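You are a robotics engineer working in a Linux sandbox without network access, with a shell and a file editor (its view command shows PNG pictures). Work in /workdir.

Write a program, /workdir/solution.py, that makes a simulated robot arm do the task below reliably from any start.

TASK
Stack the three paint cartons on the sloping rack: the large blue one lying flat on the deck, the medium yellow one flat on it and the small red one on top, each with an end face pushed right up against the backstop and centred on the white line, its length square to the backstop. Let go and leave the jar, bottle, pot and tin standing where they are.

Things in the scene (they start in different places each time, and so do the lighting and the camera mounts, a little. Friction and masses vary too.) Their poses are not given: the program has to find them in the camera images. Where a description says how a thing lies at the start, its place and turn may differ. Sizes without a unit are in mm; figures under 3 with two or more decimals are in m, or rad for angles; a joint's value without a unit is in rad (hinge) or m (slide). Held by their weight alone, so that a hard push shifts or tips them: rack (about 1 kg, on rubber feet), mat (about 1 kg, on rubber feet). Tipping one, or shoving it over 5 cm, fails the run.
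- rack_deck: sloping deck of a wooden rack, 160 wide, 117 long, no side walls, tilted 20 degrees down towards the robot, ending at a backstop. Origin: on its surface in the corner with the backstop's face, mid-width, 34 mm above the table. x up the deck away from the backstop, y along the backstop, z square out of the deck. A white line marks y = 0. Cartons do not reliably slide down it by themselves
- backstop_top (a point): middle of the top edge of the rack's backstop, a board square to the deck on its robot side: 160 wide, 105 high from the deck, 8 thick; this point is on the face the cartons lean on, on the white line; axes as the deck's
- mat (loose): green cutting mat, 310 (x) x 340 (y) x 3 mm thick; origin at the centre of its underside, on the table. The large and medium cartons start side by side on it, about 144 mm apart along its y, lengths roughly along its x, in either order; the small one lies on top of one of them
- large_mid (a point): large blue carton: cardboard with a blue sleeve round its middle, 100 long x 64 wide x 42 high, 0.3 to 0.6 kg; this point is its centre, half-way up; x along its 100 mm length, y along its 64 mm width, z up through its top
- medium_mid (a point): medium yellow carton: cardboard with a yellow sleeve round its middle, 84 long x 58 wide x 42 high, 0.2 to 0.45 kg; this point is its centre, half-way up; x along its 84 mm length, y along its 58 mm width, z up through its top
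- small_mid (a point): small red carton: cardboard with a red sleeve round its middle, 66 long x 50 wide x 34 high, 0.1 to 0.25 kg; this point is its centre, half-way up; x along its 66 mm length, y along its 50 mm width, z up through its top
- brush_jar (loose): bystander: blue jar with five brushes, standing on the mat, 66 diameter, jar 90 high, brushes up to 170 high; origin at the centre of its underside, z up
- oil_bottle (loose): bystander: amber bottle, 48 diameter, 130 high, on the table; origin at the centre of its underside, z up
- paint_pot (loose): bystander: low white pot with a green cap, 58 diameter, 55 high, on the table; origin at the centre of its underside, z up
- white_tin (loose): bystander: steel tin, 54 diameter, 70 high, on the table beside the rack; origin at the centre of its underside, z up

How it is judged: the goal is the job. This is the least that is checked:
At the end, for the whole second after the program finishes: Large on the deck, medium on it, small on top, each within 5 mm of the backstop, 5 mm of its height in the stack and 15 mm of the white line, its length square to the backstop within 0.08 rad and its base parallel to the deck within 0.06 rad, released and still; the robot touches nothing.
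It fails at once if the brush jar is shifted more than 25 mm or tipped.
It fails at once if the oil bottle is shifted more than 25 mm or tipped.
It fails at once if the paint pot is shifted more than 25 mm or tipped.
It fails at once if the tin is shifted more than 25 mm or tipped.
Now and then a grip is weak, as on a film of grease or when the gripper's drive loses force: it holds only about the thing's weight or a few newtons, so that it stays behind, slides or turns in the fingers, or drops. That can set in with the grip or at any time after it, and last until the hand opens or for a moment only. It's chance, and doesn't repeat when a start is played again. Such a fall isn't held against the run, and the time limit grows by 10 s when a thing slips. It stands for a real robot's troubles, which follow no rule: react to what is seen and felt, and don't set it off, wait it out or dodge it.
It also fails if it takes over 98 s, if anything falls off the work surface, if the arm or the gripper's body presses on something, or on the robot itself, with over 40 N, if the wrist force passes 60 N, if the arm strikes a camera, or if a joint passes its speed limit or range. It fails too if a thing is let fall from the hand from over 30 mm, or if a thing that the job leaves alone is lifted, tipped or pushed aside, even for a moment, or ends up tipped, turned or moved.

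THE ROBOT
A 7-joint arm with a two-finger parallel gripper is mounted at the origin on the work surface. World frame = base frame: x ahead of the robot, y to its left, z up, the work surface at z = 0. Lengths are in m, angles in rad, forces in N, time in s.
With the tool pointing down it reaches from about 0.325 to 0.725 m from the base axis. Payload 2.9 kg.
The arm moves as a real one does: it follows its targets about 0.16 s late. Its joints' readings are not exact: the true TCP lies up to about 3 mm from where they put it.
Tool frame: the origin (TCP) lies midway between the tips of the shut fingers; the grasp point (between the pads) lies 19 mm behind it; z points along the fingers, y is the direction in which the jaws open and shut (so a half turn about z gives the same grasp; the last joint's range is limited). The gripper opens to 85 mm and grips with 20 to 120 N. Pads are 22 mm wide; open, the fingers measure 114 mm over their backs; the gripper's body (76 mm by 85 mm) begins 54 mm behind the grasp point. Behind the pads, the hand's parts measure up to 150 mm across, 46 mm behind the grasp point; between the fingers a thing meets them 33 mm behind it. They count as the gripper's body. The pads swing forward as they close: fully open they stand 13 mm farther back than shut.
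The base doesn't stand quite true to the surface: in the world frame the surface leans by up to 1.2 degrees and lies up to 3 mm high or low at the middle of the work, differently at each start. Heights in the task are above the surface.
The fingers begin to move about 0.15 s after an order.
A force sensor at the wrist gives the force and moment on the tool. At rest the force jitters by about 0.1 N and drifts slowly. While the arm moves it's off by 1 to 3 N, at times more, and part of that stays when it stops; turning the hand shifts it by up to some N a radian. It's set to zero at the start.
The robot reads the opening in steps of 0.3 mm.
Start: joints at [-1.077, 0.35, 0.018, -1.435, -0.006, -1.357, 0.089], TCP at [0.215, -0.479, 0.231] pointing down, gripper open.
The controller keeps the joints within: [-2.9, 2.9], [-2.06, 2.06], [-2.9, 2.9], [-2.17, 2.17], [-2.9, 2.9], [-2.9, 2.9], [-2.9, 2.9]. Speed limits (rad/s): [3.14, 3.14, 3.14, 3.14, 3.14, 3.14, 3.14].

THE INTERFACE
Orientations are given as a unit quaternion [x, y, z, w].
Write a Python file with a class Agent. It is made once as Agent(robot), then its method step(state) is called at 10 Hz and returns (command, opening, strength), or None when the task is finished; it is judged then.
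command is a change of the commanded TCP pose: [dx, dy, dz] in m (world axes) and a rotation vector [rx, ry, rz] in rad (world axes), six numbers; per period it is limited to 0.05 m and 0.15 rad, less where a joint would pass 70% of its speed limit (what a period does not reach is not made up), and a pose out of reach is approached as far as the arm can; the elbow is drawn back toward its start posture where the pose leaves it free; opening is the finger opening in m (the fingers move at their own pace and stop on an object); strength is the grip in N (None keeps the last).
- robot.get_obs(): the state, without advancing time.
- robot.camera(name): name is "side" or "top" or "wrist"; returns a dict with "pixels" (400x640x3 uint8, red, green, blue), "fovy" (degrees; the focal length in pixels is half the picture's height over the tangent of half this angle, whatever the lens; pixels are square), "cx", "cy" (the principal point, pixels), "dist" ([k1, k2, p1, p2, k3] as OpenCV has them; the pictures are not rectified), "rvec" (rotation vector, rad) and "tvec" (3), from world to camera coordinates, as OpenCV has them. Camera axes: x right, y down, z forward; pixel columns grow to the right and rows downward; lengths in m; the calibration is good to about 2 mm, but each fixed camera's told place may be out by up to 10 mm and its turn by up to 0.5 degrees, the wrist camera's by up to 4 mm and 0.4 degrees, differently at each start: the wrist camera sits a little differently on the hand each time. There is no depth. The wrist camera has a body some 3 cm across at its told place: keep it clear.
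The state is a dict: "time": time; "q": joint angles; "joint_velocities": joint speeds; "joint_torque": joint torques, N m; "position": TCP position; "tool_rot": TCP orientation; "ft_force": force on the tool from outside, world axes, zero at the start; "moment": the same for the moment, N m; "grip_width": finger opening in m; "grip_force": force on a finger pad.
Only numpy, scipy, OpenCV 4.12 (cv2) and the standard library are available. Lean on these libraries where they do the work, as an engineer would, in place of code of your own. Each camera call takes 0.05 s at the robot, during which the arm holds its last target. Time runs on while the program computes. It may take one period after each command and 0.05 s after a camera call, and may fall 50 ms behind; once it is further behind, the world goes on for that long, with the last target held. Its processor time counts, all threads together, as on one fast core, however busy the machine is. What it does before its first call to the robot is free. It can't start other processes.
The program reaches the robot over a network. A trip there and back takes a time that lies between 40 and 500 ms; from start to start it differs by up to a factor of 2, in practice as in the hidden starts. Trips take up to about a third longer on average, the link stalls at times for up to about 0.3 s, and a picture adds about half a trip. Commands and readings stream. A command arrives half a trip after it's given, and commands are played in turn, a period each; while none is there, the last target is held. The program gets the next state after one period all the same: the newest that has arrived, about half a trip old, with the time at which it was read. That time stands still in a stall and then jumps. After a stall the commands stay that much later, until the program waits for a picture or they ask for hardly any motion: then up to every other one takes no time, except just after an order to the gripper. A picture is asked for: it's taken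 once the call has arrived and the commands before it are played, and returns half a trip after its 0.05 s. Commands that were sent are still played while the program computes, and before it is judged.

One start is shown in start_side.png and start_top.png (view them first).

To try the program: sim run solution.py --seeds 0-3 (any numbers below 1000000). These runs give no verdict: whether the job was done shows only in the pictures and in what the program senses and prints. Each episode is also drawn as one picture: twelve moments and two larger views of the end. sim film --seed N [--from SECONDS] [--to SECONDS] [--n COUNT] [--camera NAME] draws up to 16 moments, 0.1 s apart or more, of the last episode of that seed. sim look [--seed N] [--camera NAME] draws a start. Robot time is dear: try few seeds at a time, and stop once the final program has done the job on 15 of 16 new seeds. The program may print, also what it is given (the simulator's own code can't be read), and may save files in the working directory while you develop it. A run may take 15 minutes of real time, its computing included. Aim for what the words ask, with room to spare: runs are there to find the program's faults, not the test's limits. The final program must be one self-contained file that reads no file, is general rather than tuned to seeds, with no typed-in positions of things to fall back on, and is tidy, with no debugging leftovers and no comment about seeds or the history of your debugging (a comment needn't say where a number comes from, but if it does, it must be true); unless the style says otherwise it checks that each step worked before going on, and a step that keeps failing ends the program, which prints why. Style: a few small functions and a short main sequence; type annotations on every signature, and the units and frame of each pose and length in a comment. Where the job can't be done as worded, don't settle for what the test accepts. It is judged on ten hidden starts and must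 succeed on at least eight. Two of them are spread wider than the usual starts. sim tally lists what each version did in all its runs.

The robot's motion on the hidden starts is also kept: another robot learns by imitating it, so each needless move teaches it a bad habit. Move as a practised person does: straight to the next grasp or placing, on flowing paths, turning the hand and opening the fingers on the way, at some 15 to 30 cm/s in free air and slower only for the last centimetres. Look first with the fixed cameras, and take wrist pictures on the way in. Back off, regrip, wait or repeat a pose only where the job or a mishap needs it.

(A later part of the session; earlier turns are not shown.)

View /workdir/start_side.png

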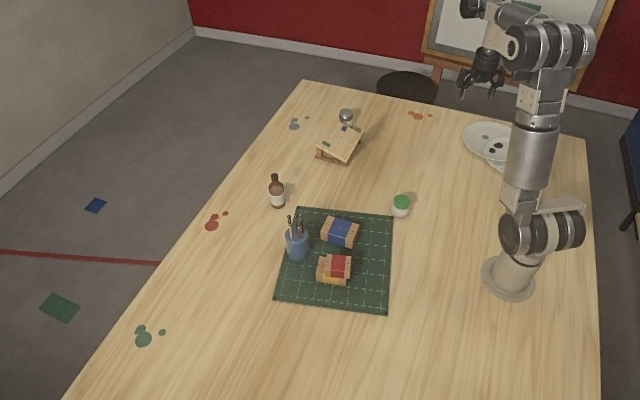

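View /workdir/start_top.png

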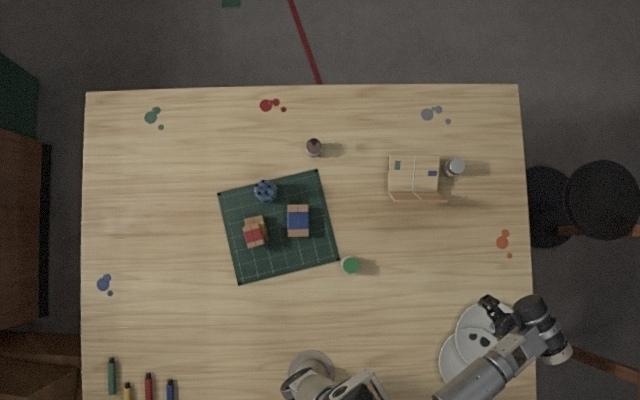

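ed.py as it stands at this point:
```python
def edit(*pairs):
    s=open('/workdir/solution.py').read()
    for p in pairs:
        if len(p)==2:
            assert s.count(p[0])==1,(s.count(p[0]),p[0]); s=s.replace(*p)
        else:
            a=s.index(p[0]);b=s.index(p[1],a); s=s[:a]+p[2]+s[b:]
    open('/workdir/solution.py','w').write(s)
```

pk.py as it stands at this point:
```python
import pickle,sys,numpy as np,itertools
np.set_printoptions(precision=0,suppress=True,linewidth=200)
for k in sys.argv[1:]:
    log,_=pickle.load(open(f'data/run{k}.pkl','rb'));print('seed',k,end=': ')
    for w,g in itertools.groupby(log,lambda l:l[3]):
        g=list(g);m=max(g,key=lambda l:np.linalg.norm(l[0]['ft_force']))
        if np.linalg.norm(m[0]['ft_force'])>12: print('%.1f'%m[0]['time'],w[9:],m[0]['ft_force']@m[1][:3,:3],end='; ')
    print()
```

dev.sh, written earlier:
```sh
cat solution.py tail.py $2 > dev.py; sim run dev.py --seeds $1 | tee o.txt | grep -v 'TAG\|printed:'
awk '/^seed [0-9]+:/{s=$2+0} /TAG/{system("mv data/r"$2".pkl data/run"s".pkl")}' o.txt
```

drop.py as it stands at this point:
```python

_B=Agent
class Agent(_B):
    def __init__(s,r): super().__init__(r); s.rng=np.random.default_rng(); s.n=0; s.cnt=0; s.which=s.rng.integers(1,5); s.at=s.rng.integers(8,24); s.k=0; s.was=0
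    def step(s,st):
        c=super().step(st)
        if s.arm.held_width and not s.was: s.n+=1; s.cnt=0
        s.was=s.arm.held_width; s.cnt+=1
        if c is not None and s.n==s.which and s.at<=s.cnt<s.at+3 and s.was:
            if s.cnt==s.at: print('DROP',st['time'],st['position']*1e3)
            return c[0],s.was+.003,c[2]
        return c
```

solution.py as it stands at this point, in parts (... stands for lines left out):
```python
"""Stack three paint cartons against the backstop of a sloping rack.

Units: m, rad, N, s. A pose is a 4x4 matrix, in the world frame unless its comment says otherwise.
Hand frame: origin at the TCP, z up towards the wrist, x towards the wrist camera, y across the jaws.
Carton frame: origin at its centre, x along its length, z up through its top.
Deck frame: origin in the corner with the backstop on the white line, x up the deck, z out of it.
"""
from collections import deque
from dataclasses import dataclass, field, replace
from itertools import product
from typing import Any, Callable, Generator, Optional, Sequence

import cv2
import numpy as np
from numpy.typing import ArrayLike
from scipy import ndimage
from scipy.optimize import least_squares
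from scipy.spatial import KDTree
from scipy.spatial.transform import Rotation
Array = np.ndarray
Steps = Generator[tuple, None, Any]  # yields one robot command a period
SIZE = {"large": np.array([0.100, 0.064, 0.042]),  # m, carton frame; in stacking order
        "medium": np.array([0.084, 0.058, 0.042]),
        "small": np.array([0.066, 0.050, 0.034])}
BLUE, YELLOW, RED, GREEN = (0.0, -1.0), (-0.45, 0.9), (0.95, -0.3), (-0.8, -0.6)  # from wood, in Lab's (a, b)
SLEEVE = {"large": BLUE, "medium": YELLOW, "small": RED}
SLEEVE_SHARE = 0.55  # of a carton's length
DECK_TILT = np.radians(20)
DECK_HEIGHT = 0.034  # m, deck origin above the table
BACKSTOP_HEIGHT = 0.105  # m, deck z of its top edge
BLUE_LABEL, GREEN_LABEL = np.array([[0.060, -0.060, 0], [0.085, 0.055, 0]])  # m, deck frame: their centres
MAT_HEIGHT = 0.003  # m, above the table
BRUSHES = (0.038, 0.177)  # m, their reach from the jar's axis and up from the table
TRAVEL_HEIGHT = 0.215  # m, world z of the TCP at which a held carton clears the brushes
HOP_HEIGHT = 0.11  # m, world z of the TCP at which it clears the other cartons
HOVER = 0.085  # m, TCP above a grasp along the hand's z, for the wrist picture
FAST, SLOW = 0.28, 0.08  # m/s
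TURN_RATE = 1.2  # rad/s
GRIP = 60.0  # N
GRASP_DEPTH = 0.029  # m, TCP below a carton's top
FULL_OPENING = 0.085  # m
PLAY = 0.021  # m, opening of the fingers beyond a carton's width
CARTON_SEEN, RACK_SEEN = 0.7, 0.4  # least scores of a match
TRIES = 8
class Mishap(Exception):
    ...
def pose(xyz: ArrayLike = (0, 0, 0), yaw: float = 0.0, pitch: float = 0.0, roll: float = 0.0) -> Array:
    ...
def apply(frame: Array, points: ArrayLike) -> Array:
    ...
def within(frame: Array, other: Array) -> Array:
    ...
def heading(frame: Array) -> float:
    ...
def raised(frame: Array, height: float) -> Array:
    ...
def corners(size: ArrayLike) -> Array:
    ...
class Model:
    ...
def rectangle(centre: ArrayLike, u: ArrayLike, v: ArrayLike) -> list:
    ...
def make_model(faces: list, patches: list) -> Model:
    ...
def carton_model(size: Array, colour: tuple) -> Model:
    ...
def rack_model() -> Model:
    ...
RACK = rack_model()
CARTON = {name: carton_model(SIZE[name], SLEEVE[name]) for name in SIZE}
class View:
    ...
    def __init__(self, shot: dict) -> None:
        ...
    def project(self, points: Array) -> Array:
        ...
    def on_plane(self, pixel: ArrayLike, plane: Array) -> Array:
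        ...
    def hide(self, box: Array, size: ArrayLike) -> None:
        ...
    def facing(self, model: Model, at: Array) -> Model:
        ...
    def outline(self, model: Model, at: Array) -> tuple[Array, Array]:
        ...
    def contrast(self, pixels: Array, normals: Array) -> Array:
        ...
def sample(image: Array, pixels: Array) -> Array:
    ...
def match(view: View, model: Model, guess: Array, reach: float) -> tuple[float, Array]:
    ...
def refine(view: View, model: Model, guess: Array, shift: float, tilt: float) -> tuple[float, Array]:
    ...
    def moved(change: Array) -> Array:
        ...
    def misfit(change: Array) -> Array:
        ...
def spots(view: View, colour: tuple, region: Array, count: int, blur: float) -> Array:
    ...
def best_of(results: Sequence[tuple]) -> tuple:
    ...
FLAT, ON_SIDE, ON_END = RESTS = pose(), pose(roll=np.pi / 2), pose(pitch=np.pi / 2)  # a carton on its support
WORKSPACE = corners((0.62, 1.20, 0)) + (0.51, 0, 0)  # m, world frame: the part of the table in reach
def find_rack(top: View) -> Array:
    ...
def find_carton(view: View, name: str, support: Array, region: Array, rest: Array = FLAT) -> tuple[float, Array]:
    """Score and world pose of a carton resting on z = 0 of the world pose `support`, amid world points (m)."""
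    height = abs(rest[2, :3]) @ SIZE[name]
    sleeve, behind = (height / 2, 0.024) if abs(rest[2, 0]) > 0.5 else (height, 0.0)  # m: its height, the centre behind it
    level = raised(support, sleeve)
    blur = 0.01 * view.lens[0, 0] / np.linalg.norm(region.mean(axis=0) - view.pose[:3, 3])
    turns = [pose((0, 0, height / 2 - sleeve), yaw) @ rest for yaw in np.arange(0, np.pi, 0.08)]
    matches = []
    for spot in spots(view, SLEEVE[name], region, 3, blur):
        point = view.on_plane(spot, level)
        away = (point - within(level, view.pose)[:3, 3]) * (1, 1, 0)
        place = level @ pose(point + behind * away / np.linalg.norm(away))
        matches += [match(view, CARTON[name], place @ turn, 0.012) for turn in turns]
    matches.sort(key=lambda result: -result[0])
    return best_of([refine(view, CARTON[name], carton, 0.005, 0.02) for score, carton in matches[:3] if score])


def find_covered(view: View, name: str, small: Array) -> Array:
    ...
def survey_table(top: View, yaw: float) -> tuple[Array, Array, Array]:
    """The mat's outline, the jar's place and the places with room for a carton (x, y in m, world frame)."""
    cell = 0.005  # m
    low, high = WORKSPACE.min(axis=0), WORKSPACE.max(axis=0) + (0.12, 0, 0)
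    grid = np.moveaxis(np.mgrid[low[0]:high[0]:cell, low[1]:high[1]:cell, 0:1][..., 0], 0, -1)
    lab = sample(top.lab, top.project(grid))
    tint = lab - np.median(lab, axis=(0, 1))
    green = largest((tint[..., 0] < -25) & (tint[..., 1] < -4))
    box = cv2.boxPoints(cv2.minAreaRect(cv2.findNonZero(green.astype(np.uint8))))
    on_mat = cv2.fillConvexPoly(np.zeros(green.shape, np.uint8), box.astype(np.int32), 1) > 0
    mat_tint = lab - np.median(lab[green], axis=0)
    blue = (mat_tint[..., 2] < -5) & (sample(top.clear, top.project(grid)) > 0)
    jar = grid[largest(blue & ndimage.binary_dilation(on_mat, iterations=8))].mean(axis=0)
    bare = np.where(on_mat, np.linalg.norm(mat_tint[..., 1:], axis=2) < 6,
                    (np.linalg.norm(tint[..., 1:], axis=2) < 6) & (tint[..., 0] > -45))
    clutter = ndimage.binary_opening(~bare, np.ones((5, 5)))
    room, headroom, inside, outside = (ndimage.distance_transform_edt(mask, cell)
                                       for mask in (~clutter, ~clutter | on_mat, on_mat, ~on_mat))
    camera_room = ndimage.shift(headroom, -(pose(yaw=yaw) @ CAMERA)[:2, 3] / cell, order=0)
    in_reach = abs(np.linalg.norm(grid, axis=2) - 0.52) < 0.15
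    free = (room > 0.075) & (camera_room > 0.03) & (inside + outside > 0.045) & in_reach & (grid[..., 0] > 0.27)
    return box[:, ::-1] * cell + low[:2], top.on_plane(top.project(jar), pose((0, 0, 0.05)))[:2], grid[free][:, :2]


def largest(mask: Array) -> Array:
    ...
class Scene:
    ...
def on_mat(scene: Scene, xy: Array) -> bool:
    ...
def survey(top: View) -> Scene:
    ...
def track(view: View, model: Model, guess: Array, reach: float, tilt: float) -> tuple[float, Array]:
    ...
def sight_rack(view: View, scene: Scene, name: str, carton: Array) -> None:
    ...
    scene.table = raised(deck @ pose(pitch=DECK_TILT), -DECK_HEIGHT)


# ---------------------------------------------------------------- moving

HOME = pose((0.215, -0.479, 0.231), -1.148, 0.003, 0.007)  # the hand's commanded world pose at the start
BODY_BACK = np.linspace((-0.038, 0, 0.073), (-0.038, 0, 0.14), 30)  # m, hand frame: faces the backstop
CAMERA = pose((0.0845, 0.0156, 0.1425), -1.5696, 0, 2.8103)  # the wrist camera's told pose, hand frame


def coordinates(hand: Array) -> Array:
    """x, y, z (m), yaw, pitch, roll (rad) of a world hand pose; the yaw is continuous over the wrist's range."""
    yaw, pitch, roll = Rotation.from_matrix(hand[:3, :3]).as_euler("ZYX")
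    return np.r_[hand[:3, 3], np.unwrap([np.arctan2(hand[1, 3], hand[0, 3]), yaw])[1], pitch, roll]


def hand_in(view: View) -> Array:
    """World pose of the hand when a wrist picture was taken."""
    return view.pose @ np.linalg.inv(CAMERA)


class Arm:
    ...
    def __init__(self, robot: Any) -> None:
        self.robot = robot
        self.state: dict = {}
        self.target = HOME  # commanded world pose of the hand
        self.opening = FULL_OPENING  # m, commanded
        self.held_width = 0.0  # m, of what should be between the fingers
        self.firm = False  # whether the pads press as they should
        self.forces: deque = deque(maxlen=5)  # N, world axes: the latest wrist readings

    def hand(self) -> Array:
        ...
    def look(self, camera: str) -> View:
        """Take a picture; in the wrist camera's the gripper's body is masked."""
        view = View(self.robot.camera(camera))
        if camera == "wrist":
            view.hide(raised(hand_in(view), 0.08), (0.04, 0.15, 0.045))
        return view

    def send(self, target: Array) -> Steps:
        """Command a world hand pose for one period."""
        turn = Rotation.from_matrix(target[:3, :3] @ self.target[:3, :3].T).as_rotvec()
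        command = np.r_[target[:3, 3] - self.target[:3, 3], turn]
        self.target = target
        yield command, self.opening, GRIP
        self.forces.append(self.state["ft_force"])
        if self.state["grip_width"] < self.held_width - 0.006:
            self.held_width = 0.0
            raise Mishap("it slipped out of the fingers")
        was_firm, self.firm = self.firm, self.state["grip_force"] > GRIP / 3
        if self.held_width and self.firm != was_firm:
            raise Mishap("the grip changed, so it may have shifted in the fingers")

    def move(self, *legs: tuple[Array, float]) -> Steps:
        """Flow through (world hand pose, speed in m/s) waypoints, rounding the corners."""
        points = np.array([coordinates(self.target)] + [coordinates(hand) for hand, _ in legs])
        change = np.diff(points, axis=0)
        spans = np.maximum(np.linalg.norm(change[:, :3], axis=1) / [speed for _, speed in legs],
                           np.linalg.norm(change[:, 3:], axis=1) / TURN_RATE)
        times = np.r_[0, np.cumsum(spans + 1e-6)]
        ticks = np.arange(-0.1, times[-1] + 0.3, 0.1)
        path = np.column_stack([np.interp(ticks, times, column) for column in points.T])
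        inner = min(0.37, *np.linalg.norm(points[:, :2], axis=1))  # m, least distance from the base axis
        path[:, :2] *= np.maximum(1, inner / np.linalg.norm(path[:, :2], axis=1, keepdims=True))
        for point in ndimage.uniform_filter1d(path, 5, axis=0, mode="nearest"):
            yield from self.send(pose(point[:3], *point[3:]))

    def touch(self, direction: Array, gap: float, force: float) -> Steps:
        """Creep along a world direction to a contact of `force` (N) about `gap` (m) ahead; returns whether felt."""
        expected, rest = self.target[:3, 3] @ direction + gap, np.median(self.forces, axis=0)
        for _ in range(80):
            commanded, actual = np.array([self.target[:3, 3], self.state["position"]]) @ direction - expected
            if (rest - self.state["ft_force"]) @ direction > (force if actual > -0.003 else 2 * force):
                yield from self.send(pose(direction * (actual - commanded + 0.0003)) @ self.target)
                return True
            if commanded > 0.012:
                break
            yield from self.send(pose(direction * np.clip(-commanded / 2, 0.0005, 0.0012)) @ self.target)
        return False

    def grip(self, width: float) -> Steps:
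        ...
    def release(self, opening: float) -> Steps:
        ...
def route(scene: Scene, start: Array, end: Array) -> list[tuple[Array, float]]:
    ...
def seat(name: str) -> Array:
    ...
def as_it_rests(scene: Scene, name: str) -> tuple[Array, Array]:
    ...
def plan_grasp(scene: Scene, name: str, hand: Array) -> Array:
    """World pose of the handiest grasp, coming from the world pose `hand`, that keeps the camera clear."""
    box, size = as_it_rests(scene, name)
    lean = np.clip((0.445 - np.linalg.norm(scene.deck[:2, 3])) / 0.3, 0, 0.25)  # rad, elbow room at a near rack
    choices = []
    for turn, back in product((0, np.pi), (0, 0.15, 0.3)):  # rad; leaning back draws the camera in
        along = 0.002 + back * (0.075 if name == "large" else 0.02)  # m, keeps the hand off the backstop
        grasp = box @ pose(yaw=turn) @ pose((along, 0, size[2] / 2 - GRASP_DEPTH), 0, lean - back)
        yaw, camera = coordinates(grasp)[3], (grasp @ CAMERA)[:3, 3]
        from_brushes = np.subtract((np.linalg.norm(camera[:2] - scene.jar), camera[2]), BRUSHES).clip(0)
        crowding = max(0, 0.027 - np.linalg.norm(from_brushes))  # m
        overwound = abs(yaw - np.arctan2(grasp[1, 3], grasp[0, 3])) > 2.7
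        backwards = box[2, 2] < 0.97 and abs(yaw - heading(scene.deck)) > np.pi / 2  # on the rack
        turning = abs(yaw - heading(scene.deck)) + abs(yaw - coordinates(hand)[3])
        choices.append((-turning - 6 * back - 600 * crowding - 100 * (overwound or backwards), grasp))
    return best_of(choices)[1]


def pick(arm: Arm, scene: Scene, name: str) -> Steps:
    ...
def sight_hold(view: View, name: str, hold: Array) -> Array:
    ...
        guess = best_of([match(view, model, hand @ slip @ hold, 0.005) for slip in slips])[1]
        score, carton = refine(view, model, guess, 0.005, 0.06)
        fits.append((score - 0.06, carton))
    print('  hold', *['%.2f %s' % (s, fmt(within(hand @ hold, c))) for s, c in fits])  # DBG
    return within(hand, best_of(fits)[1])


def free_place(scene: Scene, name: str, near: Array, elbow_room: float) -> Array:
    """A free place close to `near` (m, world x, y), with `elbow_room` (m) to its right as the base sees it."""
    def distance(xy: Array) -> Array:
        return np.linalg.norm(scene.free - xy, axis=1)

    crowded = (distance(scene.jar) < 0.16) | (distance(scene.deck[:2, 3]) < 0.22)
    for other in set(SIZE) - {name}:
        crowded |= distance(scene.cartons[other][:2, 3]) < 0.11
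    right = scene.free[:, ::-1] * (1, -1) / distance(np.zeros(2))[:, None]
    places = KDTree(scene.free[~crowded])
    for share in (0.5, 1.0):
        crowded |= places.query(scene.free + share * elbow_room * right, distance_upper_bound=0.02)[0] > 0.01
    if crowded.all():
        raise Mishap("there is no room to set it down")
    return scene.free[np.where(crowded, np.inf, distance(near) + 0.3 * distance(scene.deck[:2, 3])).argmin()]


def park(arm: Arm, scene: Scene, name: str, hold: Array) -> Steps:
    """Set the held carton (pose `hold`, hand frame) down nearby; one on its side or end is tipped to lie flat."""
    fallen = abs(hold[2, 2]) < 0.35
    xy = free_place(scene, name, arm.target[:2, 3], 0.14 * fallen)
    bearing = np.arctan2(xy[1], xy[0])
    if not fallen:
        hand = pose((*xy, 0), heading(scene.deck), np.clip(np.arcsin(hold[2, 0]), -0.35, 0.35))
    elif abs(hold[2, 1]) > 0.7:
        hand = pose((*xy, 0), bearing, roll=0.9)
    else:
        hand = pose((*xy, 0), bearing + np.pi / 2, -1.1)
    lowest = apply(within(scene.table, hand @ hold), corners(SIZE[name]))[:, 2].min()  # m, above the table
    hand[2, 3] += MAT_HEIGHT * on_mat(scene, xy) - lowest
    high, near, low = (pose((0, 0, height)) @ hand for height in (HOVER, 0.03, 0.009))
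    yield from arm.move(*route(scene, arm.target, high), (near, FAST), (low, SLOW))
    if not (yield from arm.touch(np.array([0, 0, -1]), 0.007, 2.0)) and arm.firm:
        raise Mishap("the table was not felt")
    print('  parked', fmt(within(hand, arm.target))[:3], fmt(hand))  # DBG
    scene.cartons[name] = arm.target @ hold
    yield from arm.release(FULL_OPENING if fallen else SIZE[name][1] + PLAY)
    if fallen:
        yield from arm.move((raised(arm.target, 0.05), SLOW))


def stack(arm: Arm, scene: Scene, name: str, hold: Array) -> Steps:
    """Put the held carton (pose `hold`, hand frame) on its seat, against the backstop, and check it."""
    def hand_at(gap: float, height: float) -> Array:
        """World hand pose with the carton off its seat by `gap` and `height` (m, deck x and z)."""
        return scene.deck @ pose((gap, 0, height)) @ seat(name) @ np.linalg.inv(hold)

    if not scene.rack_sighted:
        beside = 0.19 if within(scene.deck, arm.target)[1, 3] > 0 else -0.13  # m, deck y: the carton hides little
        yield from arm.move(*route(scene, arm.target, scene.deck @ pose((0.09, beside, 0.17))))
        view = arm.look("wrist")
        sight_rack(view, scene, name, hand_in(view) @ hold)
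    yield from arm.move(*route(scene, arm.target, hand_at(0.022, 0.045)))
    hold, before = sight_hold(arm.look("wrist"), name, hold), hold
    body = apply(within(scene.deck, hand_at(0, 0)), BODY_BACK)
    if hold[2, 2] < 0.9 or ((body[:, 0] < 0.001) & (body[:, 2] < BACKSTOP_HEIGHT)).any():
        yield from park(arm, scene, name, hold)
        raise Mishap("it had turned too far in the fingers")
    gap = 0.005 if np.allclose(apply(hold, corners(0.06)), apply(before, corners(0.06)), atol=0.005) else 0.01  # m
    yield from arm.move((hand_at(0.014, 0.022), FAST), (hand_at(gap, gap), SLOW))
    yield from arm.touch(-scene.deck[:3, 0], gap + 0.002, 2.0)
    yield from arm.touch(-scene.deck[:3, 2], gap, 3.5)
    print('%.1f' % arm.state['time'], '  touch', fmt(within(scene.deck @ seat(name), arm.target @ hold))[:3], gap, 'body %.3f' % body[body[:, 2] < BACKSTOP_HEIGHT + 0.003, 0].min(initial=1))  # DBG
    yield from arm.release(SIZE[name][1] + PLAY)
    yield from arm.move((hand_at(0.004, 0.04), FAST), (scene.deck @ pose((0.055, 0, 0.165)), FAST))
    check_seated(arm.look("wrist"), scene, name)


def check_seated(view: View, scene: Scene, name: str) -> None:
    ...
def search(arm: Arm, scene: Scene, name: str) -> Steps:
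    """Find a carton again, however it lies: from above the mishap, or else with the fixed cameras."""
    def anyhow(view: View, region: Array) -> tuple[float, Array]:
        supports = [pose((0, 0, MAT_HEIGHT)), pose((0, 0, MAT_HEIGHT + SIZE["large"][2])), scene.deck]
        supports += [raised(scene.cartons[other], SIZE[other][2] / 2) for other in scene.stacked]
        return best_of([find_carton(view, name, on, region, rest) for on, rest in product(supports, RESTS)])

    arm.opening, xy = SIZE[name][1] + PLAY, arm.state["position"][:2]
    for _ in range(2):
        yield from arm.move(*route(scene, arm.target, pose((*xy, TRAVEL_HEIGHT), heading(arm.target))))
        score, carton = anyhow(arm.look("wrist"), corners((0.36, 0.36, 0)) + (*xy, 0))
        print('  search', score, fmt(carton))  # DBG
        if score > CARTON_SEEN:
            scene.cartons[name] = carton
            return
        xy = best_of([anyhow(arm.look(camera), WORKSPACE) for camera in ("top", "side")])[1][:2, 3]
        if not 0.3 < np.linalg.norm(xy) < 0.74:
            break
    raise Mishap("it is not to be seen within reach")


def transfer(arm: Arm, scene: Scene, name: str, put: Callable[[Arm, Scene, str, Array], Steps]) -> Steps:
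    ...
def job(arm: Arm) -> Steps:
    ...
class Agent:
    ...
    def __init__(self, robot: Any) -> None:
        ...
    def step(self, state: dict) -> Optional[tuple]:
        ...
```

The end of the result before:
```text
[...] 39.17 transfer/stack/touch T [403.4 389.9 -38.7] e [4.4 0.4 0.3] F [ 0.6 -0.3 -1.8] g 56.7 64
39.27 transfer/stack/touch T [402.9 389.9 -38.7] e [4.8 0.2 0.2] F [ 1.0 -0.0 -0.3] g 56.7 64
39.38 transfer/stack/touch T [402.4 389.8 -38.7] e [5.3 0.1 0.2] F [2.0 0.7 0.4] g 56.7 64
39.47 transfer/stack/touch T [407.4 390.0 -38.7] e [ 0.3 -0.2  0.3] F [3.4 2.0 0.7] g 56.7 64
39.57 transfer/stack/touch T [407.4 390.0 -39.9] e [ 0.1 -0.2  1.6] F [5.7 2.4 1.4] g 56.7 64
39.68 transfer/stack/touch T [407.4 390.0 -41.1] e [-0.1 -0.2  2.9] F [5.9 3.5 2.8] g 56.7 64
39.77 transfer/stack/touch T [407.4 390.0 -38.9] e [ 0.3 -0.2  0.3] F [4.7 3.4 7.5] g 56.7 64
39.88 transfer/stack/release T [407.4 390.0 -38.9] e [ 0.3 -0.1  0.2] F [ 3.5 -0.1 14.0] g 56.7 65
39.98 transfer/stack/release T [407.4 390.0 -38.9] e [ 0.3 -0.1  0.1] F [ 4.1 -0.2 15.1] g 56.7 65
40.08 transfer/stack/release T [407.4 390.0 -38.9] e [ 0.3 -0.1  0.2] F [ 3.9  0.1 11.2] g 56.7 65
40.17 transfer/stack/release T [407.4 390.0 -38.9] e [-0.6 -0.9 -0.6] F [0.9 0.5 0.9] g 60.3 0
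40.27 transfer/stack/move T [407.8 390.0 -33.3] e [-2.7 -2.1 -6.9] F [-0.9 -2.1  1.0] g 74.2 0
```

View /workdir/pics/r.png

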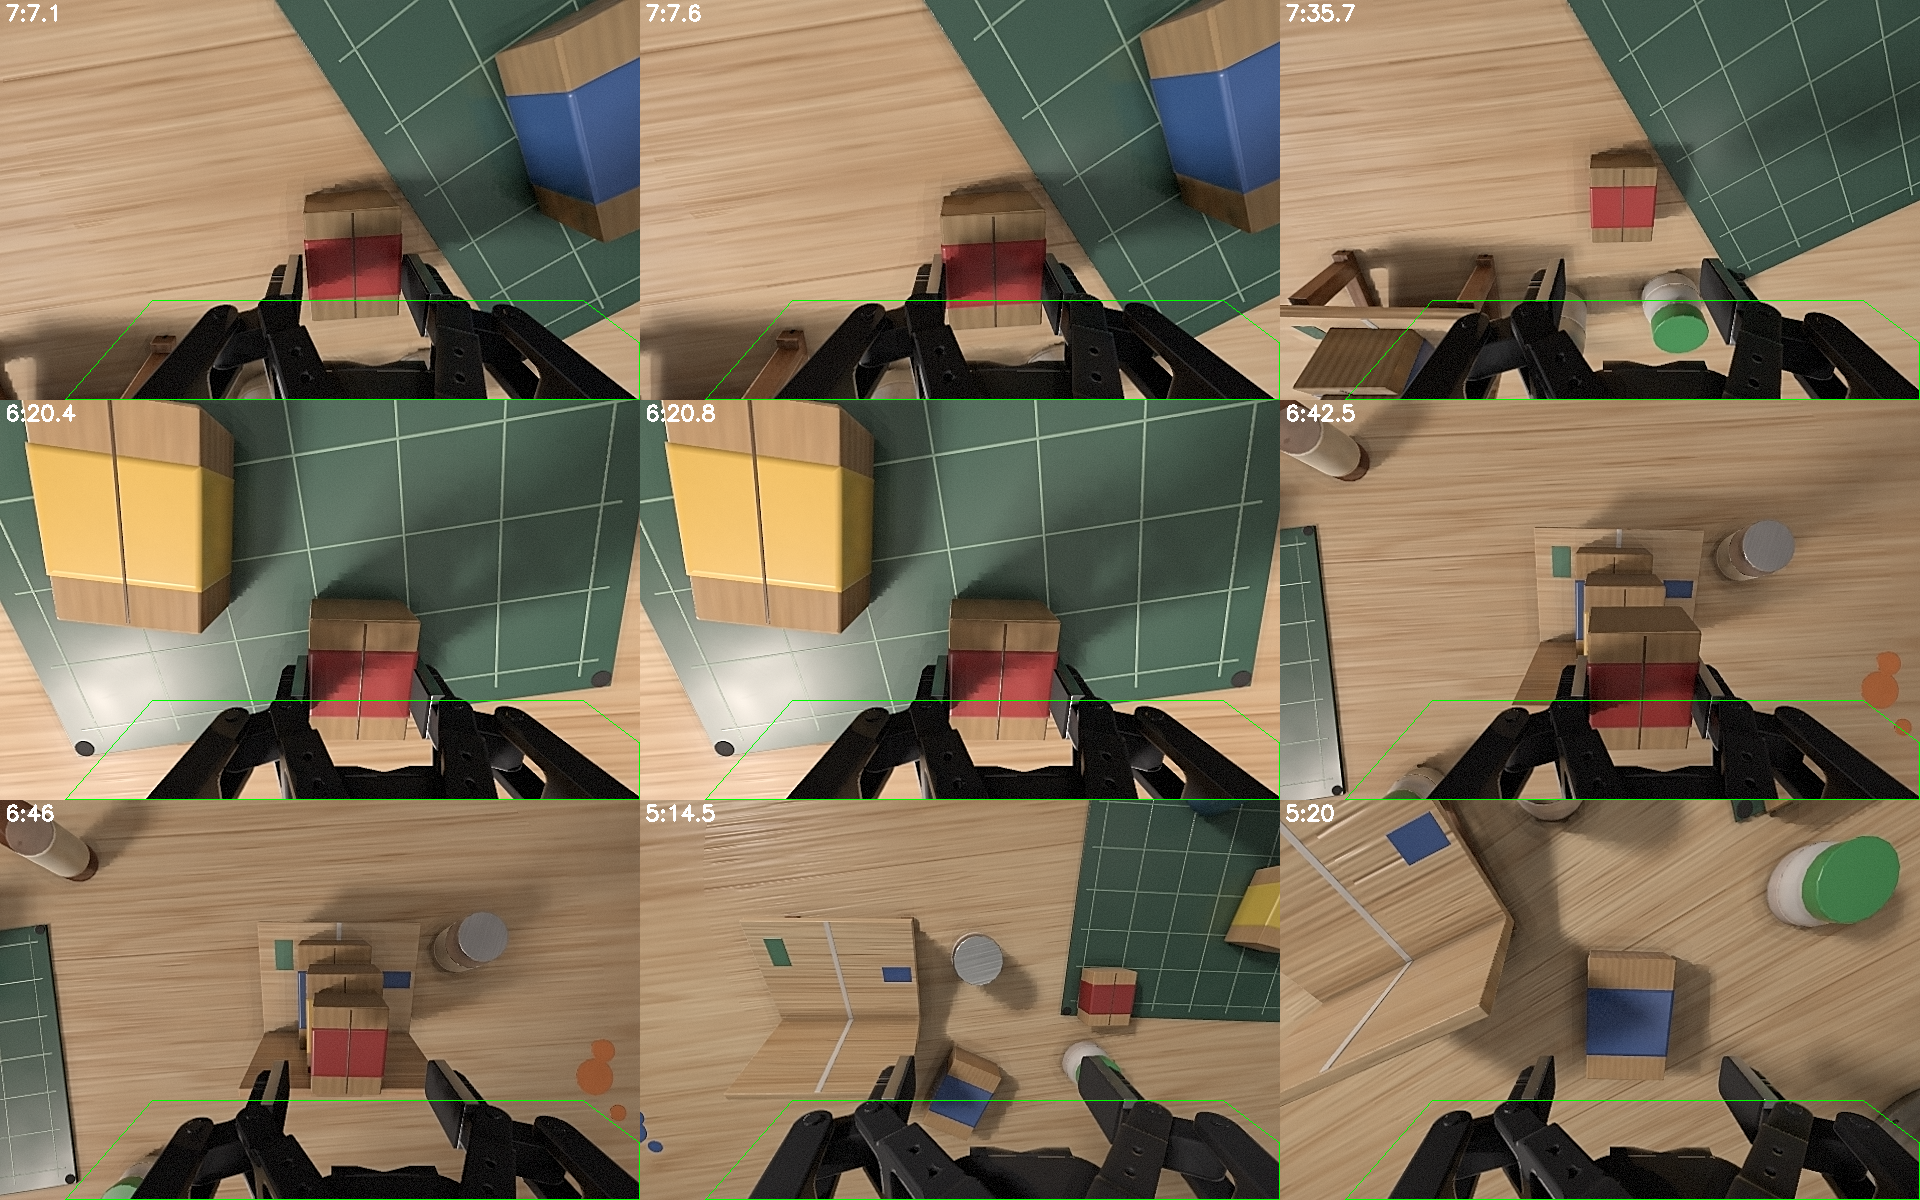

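```bash
cd /workdir; python3 - <<'E'
from ed import edit
edit(
("            view.hide(raised(hand_in(view), 0.08), (0.04, 0.15, 0.045))\n","            view.clear[BODY_ROW:] = 0\n"),
("CAMERA = pose(","BODY_ROW = 352  # the gripper's body fills the wrist picture from this pixel row down\nCAMERA = pose("),
("def hand_in(",'''def in_reach(hand: Array) -> bool:
    """Whether the elbow and the last joint can bring the hand to a world pose."""
    span = np.linalg.norm(raised(hand, 0.313)[:3, 3] - (0, 0, 0.228))  # m, shoulder to wrist
    return 0.388 < span < 0.8 and abs(coordinates(hand)[3] - np.arctan2(hand[1, 3], hand[0, 3])) < 2.7


def hand_in('''),
("    lean = np.clip((0.445","    return best_of(choices)",'''    choices = []
    for turn, back in product((0, np.pi), (0, 0.15, 0.3, -0.15, -0.3)):  # rad; leaning back draws the camera in
        along = 0.002 + max(back, 0) * (0.075 if name == "large" else 0.02)  # m, keeps the hand off the backstop
        grip = pose((along, 0, size[2] / 2 - GRASP_DEPTH), 0, -back)  # the hand in the carton's frame
        grasp = box @ pose(yaw=turn) @ grip
        yaw, camera = coordinates(grasp)[3], (grasp @ CAMERA)[:3, 3]
        from_brushes = np.subtract((np.linalg.norm(camera[:2] - scene.jar), camera[2]), BRUSHES).clip(0)
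        crowding = max(0, 0.027 - np.linalg.norm(from_brushes))  # m
        over_backstop = box[2, 2] < 0.97 and abs(yaw - heading(scene.deck)) > np.pi / 2
        faults = [over_backstop, not in_reach(grasp), not in_reach(scene.deck @ seat(name) @ grip)]
        turning = abs(yaw - heading(scene.deck)) + abs(yaw - coordinates(hand)[3])
        choices.append((-turning - 6 * abs(back) - 600 * crowding - 100 * sum(faults), grasp))
'''),
("def free_place(","    lowest = apply",'''def free_places(scene: Scene, name: str, near: Array, elbow_room: float) -> Array:
    """Free places, the handiest from `near` first (m, world x, y), with `elbow_room` (m) clockwise of them."""
    def distance(xy: Array) -> Array:
        return np.linalg.norm(scene.free - xy, axis=1)

    crowded = (distance(scene.jar) < 0.16) | (distance(apply(scene.deck, (0.04, 0, 0))[:2]) < 0.21)
    for other in set(SIZE) - {name}:
        crowded |= distance(scene.cartons[other][:2, 3]) < 0.11
    clockwise = scene.free[:, ::-1] * (1, -1) / distance(np.zeros(2))[:, None]
    places = KDTree(scene.free[~crowded])
    for share in (0.5, 1.0):
        crowded |= places.query(scene.free + share * elbow_room * clockwise, distance_upper_bound=0.02)[0] > 0.01
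    detour = distance(near) + 0.3 * distance(scene.deck[:2, 3])
    return scene.free[~crowded][np.argsort(detour[~crowded])]


def park(arm: Arm, scene: Scene, name: str, hold: Array) -> Steps:
    """Set the held carton (pose `hold`, hand frame) down nearby; one on its side or end is tipped to lie flat."""
    fallen = abs(hold[2, 2]) < 0.4
    for xy in free_places(scene, name, arm.target[:2, 3], 0.14 * fallen):
        bearing = np.arctan2(xy[1], xy[0])
        if not fallen:
            hand = pose((*xy, 0), heading(scene.deck), np.clip(np.arcsin(hold[2, 0]), -0.35, 0.35))
        elif abs(hold[2, 1]) > 0.7:
            hand = pose((*xy, 0), bearing, roll=0.9)
        else:
            hand = pose((*xy, 0), bearing + np.pi / 2, -1.1)
        if in_reach(hand):
            break
    else:
        raise Mishap("there is no room to set it down")
'''),
("    scene.cartons[name] = arm.target @ hold\n",'''    centre = (*(hand @ hold)[:2, 3], apply(arm.target @ hold, corners(SIZE[name]))[:, 2].min() + SIZE[name][2] / 2)
    scene.cartons[name] = pose(centre, heading(hand))
'''),
("    in_reach = abs(np.linalg.norm(grid, axis=2) - 0.52) < 0.15\n","    in_front = (abs(np.linalg.norm(grid, axis=2) - 0.52) < 0.15) & (grid[..., 0] > 0.27)\n"),
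(" & in_reach & (grid[..., 0] > 0.27)"," & in_front"),
("carton, 0.005, 0.02) for score","carton, 0.01, 0.02) for score"),
("    def touch(","    def grip(",'''    def touch(self, direction: Array, gap: float, force: float, lift: ArrayLike = (0, 0, 0)) -> Steps:
        """Creep along a world direction to a contact of `force` (N) about `gap` (m) ahead; returns whether felt.

        The hand gives way along the world direction `lift` if what it holds drags.
        """
        expected = self.target[:3, 3] @ direction + gap
        while True:
            commanded, actual = np.array([self.target[:3, 3], self.state["position"]]) @ direction - expected
            felt = self.state["ft_force"] - self.free_force
            if -felt @ direction > (force if actual > -0.005 else 2 * force) + max(0, felt @ lift - 2):
                yield from self.send(pose(direction * (actual - commanded + 0.0003)) @ self.target)
                return True
            if commanded > 0.012:
                return False
            dragging = felt @ lift > 4 and felt @ lift > -felt @ direction
            step = 0.0005 * np.asarray(lift) if dragging else direction * np.clip(-commanded / 2, 0.0005, 0.0012)
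            yield from self.send(pose(step) @ self.target)

'''),
("            yield from self.send(pose(point[:3], *point[3:]))\n",'''            yield from self.send(pose(point[:3], *point[3:]))
            forces.append(self.state["ft_force"])
        self.free_force = np.median(forces[-5:], axis=0)
'''),
("        for point in ndimage.uniform","        forces = []\n        for point in ndimage.uniform"),
('''        self.forces.append(self.state["ft_force"])\n''',""),("from collections import deque\n",""),
("        self.forces: deque = deque(maxlen=5)  # N, world axes: the latest wrist readings","        self.free_force = np.zeros(3)  # N, world axes: the wrist's reading at the end of the last free move"),
("    yield from arm.move((hand_at(0.014","    print('%.1f' % arm.state['time'], '  touch'",'''    yield from arm.move((hand_at(0.014, 0.022), FAST), (hand_at(gap, gap + 0.001), SLOW))
    up_slope, _, normal = scene.deck[:3, :3].T
    yield from arm.touch(-up_slope, gap + 0.002, 2.0, lift=normal)
    yield from arm.touch(-normal, gap + 0.001, 4.0)
'''),
("pose((*xy, TRAVEL_HEIGHT), heading(arm.target))))","lookout))"),
("        yield from arm.move(*route(scene, arm.target, lookout))","        lookout = pose((*xy, TRAVEL_HEIGHT), heading(arm.target))\n        yield from arm.move(*route(scene, arm.target, lookout))"),
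)
E
sed -i 's/integers(8,24)/integers(10,20)/; s/integers(1,5)/integers(3,5)/' drop.py; bash dev.sh 8-13 drop.py | grep -v 'cam-jar\|  deck'; python3 pk.py 8 9 10 11 12 13
```

```text
seed 8: ran (55.54 s, 1.46 s of it while the program computed)
  peaks (forces smoothed over 0.04 s; joint_speed as a share of its limit): {'wrist_N': 14.15, 'joint_speed': 0.36}
    4.5 small score 0.87 [-3.2  4.9 -3.1  1.5  0.8 -0.2]
      parked [-0.   0.   1.5] [545.  145.    3.9   9.5   0.1   0. ]
    13.1 large score 0.91 [  0.    0.4  -1.4 178.8   0.4   0. ]
      hold 0.77 [ 1.3 -0.2  1.5  0.  -0.3  0.1]
    22.1   touch [2.3 0.  1.6] 0.005 body 0.014
      PLACED 0.78 [ 0.9 -2.3  0.8 -0.5 -0.1  0.1]
    26.4 medium score 0.87 [ -0.8   4.5  -1.1 179.4  -0.2   0.8]
    DROP 29.5917 [479.2 185.3 213. ]
    30.0 s, medium carton: the grip changed, so it may have shifted in the fingers
    30.3 s, medium carton: it slipped out of the fingers
      search 0.8399327397346497 [516.7  54.3  17.7  58.9   0.1   0.2]
    33.7 medium score 0.77 [ -2.3  -0.   -0.8 179.3  -0.2  -0. ]
      hold 0.71 [-0.8 -0.8  1.  -0.3  0.5 -1. ]
    41.2   touch [-0.2  0.   0.4] 0.005 body 1.000
      PLACED 0.74 [ 0.7 -0.2 -1.3  0.1  0.5 -0.8]
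    45.2 small score 0.87 [ 0.   0.7 -0.8 -0.2  0.9  0. ]
      hold 0.70 [ 0.2 -0.4  0.7 -0.4  0.3 -0.5]
    52.9   touch [0.1 0.  1.3] 0.005 body 1.000
      PLACED 0.75 [ 0.9  0.6  1.2 -0.7  0.9 -0.1]
seed 9: ran (55.53 s, 4.21 s of it while the program computed)
  peaks (forces smoothed over 0.04 s; joint_speed as a share of its limit): {'wrist_N': 16.25, 'joint_speed': 0.35}
    2.9 large score 0.89 [ -9.   -2.6  -4.1 179.1  -0.   -0.7]
      hold 0.63 [-0.9 -3.2 -0.9 -0.3  0.3 -1.4] 0.57 [-0.9 -3.3 -1.  -0.2  0.3 -1.6]
    11.6   touch [-1.4  0.   0.6] 0.005 body 0.012
      PLACED 0.78 [ 1.9  4.6  3.  -0.9  0.4  0.1]
    15.5 small score 0.85 [ 7.2  9.9 -3.7 -0.3  0.1 -0.3]
      parked [-0.3  0.  -2. ] [505.  -80.    7.2   9.2  -8.9   0. ]
    24.5 medium score 0.86 [ 22.4   0.5   2.3 177.3  -0.4  -0.1]
      hold 0.65 [-0.6 -2.4 -1.7 -0.6 -0.7 -0.5] 0.60 [-2.1 -2.6 -1.3 -0.6  2.7 -0.6]
    32.1   touch [ 1.8  0.  -0.9] 0.005 body 1.000
      PLACED 0.75 [ 1.8 -0.8  0.8 -0.1  1.  -0.1]
    35.3 small score 0.74 [ 1.7 -1.1  1.1 -0.   0.9 -0.2]
    DROP 38.3333 [501.6 -78.  163.6]
    38.8 s, small carton: the grip changed, so it may have shifted in the fingers
    39.1 s, small carton: it slipped out of the fingers
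      search 0.689664900302887 [543.4  40.6  19.7 142.9  -0.1   0.8]
      search 0.7364908456802368 [543.9  40.4  17.3 141.8   0.2   0.8]
    46.5 small score 0.77 [ 1.4  3.4 -2.1 -0.5 -0.3  0.3]
      hold 0.72 [-0.6 -0.8 -1.1  0.  -0.1 -0.3]
    52.8   touch [ 2.3 -0.   1.4] 0.005 body 1.000
      PLACED 0.76 [3.5 0.4 2.5 0.2 0.3 0.6]
seed 10: ran (61.78 s, 2.25 s of it while the program computed)
  peaks (forces smoothed over 0.04 s; joint_speed as a share of its limit): {'wrist_N': 19.75, 'joint_speed': 0.48}
    3.7 large score 0.88 [ 2.9 -1.8 -3.7 -0.1 -0.5  0.2]
      hold 0.82 [ 0.7 -0.3 -0.7  0.6  1.  -0.9]
    12.2   touch [ 2. -0.  2.] 0.005 body 0.011
      PLACED 0.84 [ 0.8  2.9  0.7 -0.6 -0.2  0.5]
    16.4 small score 0.88 [  3.8   1.2   1.4 178.9   1.5  -0.1]
      parked [-0. -0. -0.] [370.  175.    9.9 -12.6  -0.1   0. ]
    22.9 medium score 0.87 [ 0.9 -1.6  3.9 -0.8 -0.2 -0.6]
    DROP 25.625 [445.9 265.  159.8]
    25.9 s, medium carton: the grip changed, so it may have shifted in the fingers
    26.3 s, medium carton: it slipped out of the fingers
      search 0.8571215867996216 [491.6 262.6  33.1   7.5   0.2  90.8]
    29.3 medium score 0.88 [-2.1 -0.8  1.7 -0.7  0.4  0. ]
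      parked [-0.   3.   2.4] [405.  -45.   32.   -6.3   0.   51.6]
      search 0.8356369733810425 [400.5 -61.3  20.3 173.8  -0.1   0. ]
    40.1 medium score 0.82 [ 1.   2.  -1.3 -0.4 -0.8  0.3]
      hold 0.81 [ 0.1 -0.7  0.5  0.   0.5  0.6]
    47.2   touch [-0.8  0.  -0.7] 0.005 body 1.000
      PLACED 0.85 [ 0.1  1.9 -0.8 -0.2  0.3 -0.2]
    51.3 small score 0.87 [  1.1   0.9  -0.1 179.7  -1.3  -0.1]
      hold 0.79 [ 1.  -0.1  0.3  0.4  0.6  0.3]
    59.1   touch [-0.5  0.   0.2] 0.005 body 1.000
      PLACED 0.82 [ 0.8  2.3  0.6  0.2  0.7 -0.6]
seed 11: ran (60.91 s, 1.93 s of it while the program computed)
  peaks (forces smoothed over 0.04 s; joint_speed as a share of its limit): {'wrist_N': 25.0, 'joint_speed': 0.44}
    4.1 large score 0.69 [ -5.3  -9.5  -1.9 178.8   0.8   0.3]
    4.1 s, large carton: it is not where it was
      search 0.9096046090126038 [461.4 254.7  16.7 114.1   0.1  -0. ]
    7.0 large score 0.91 [-0.9 -0.2 -2.3  0.1 -0.1  0.1]
      hold 0.77 [ 1.1 -0.5  1.3 -0.4  0.4  0.2]
    15.7   touch [ 1.9 -0.   1. ] 0.005 body 0.012
      PLACED 0.82 [ 1.   1.1  2.   0.  -0.2  0.5]
    20.7 small score 0.81 [ 9.4 -6.  -9.1  1.1  0.3 -0.1]
      parked [-0.   0.  -2.1] [285.  340.   -3.3 -16.5  -0.2   0. ]
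    30.0 medium score 0.87 [10.7  3.9  1.2  6.9 -0.2  0.2]
    DROP 33.3167 [485.2 299.3 215.7]
    33.6 s, medium carton: the grip changed, so it may have shifted in the fingers
    34.0 s, medium carton: it slipped out of the fingers
      search 0.8213560581207275 [537.1 142.8  13.5  24.4  -0.1   0.1]
    36.9 medium score 0.78 [ 0.1 -2.2 -0.4  0.4 -0.8  0.7]
      hold 0.71 [-0.7 -1.6  0.4  0.3  0.3 -0.5]
    44.7   touch [-0.1 -0.  -0.2] 0.005 body 1.000
      PLACED 0.77 [ 1.   1.2 -0.7 -0.6  0.6  0.3]
    49.8 small score 0.81 [-0.8 -1.2  0.4 -0.   0.3 -0.3]
      hold 0.78 [ 0.9 -2.1 -1.5  1.2 -0.6 -0.6]
    58.2   touch [ 1.1 -0.   0.3] 0.005 body 1.000
      PLACED 0.80 [ 2.2  1.1  2.  -0.7  1.3  0.3]
seed 12: ran (49.6 s, 1.48 s of it while the program computed)
  peaks (forces smoothed over 0.04 s; joint_speed as a share of its limit): {'wrist_N': 15.73, 'joint_speed': 0.47}
    3.1 small score 0.83 [  0.9  -6.4   0.3 178.    1.1   0.1]
      parked [ 0.  -0.   0.7] [ 580.  -230.    10.2  -10.6   -0.2    0. ]
    9.5 large score 0.90 [  -0.    -1.5    5.  -179.2    0.3   -0.2]
      hold 0.73 [ 0.4 -0.9  0.2  0.3  0.4 -0.6]
    17.2   touch [-0.2 -0.   0.1] 0.005 body 0.005
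      PLACED 0.82 [ 0.5 -0.5  0.8 -0.1  0.1  0. ]
    21.3 medium score 0.87 [-9.7 -2.1 -1.8  0.   0.3 -0.3]
    DROP 24.2333 [ 475.5 -188.6  214.7]
    24.5 s, medium carton: the grip changed, so it may have shifted in the fingers
    24.8 s, medium carton: it slipped out of the fingers
      search 0.8427268862724304 [ 489.8 -120.3   23.2  142.3    0.2    0.4]
    27.6 medium score 0.86 [-1.5 -0.3  1.5 -0.1  0.4 -0.5]
      hold 0.74 [ 0.  -0.7 -1.4  0.1 -1.1  0.4]
    35.5   touch [ 0.2  0.  -3.6] 0.005 body 1.000
      PLACED 0.79 [ 0.7  2.  -1.3 -0.1  0.4  0.2]
    39.6 small score 0.86 [ 0.4  3.9  0.6 -0.  -0.1  0.1]
      hold 0.74 [-0.5 -0.9 -0.2  0.3 -1.1 -1.1]
    47.0   touch [ 1.1  0.  -0.5] 0.005 body 1.000
      PLACED 0.78 [ 0.6  2.  -0.3 -0.2 -0.2 -0.4]
seed 13: ran (88.32 s, 17.41 s of it while the program computed)
  peaks (forces smoothed over 0.04 s; joint_speed as a share of its limit): {'wrist_N': 20.35, 'joint_speed': 0.45}
    2.8 small score 0.89 [  1.6  10.8  -3.6 178.8  -0.7  -0.2]
      parked [0.4 0.  2.4] [ 500.  -130.     7.8   -8.4   -8.8    0. ]
    8.8 large score 0.90 [ -20.3   -1.5   -2.  -179.     0.5    0.3]
      hold 0.67 [ 0.   1.1 -0.8  0.5 -0.1  0.2] 0.62 [ 0.2  1.1 -1.1  0.5 -0.5  0.2]
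    17.6   touch [-0.9 -0.   1.7] 0.005 body 0.006
      PLACED 0.75 [ 0.1  0.2  3.  -0.1  0.7  0.3]
    22.2 medium score 0.83 [-1.3 14.2 -6.9  0.  -0.5 -0.2]
    DROP 25.825 [ 490.1 -234.4  214.5]
    26.3 s, medium carton: the grip changed, so it may have shifted in the fingers
    26.7 s, medium carton: it slipped out of the fingers
      search 0.6691336035728455 [519.4 -60.5  18.1 137.7  -0.1   0. ]
      search 0.7573108077049255 [522.8 -58.9  24.3 137.8   0.6   0.4]
    33.2 medium score 0.76 [ 1.2  2.  -2.7 -0.9 -0.4  1. ]
      hold 0.64 [-0.2 -1.7 -0.9  0.3  0.3 -1.1] 0.58 [-7.3 -1.4  2.7 -0.5 15.6  0.3]
    40.3   touch [1.2 0.  1.5] 0.005 body 1.000
      PLACED 0.65 [ 1.3 -0.9 -0.7  0.1  1.6 -0.5]
    44.5 small score 0.84 [-0.8 -1.  -1.6 -1.3  0.8  0.3]
      hold 0.69 [ 0.  -0.8  0.6  0.3  0.7 -0.4] 0.63 [ 0.  -0.8  0.6  0.3  0.7 -0.4]
    51.5   touch [1.6 0.  4.6] 0.005 body 1.000
      PLACED 0.60 [ 3.9 -2.5  2.1 -0.2  1.6  0.7]
    52.6 s, small carton: it is not seated squarely against the backstop
      search 0.7139131426811218 [519.  298.7 142.4  -8.2 -19.   -0.2]
    55.5 small score 0.70 [ -0.7  -0.4  -0.7 179.2  -0.6  -0.1]
    55.5 s, small carton: it is not where it was
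      search 0.6907854676246643 [517.9 299.  139.8 169.7  19.1  -0.5]
      search 0.7039388418197632 [518.3 298.8 140.9  -8.8 -19.8  -0. ]
    62.2 small score 0.69 [ 0.6 -0.4  0.3 -0.   0.6  0.2]
    62.2 s, small carton: it is not where it was
      search 0.701285183429718 [518.3 298.8 140.9 170.9  19.7  -0.2]
    65.0 small score 0.68 [-0.6  0.3  0.9  0.1 -0.9 -0.3]
    65.0 s, small carton: it is not where it was
      search 0.7076340913772583 [519.  298.8 142.5  -8.6 -18.8  -0. ]
    68.0 small score 0.69 [-0.8 -0.3 -0.5 -0.3  0.5  0.2]
    68.0 s, small carton: it is not where it was
      search 0.7140451669692993 [518.3 298.7 140.9 171.   19.5  -0. ]
    70.8 small score 0.68 [-0.5  0.3  0.5 -0.  -0.7 -0.3]
    70.8 s, small carton: it is not where it was
      search 0.6917152404785156 [518.2 298.8 140.7  -9.  -19.7   0.1]
      search 0.6947348117828369 [520.1 298.8 143.2  -8.2 -19.   -0.4]
    75.6 s, small carton: it is not to be seen within reach
      search 0.704818606376648 [519.4 298.8 142.2  -8.4 -18.8  -0.3]
    81.3 small score 0.70 [-1.2 -0.5 -0.4 -0.6  0.5  0.3]
      hold 0.70 [ 0.  -1.3  0.4 -0.3  0.2 -0. ] 0.64 [ 0.  -1.3  0.4 -0.3  0.2 -0.1]
    85.6   touch [2.5 0.  4.6] 0.005 body 1.000
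      PLACED 0.65 [ 3.9 -1.3  2.6 -0.6  1.1  0.2]
    86.7 s, small carton: it is not seated squarely against the backstop
    Stopped: 8 tries with the small carton failed
seed 8 drawn, picture: /workdir/pics/film_61_8.png
seed 9 drawn, picture: /workdir/pics/film_61_9.png
seed 10 drawn, picture: /workdir/pics/film_61_10.png
seed 11 drawn, picture: /workdir/pics/film_61_11.png
seed 12 drawn, picture: /workdir/pics/film_61_12.png
seed 13 drawn, picture: /workdir/pics/film_61_13.png
6 run
seed 8: 22.3 stack/release [ 1.  2. 13.]; 41.5 stack/release [-0.  5. 11.]; 53.1 stack/release [ 4.  4. 11.]; 
seed 9: 17.5 park/move [-2.  2. 16.]; 21.9 park/release [-2.  2. 14.]; 26.5 stack/move [-1.  3. 16.]; 37.4 stack/move [-0.  0. 14.]; 48.4 stack/move [-1. -1. 13.]; 
seed 10: 31.0 park/move [-2.  1. 13.]; 41.8 stack/move [ 1. -1. 15.]; 59.3 stack/release [-2.  2. 13.]; 
seed 11: 15.9 stack/release [ 2.  4. 15.]; 45.1 stack/release [-2.  3. 12.]; 51.4 stack/move [-2. -3. 27.]; 58.4 stack/release [-3.  5. 27.]; 
seed 12: 17.2 stack/release [ 2. -4. 12.]; 22.9 stack/move [-1. -1. 15.]; 
seed 13: 7.2 park/release [-2.  1. 15.]; 24.5 stack/move [-4. -1. 21.]; 40.5 stack/release [ 1. -6. 15.]; 46.4 stack/move [-5.  3. 17.]; 51.6 stack/release [ 5. -1. 11.];
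```

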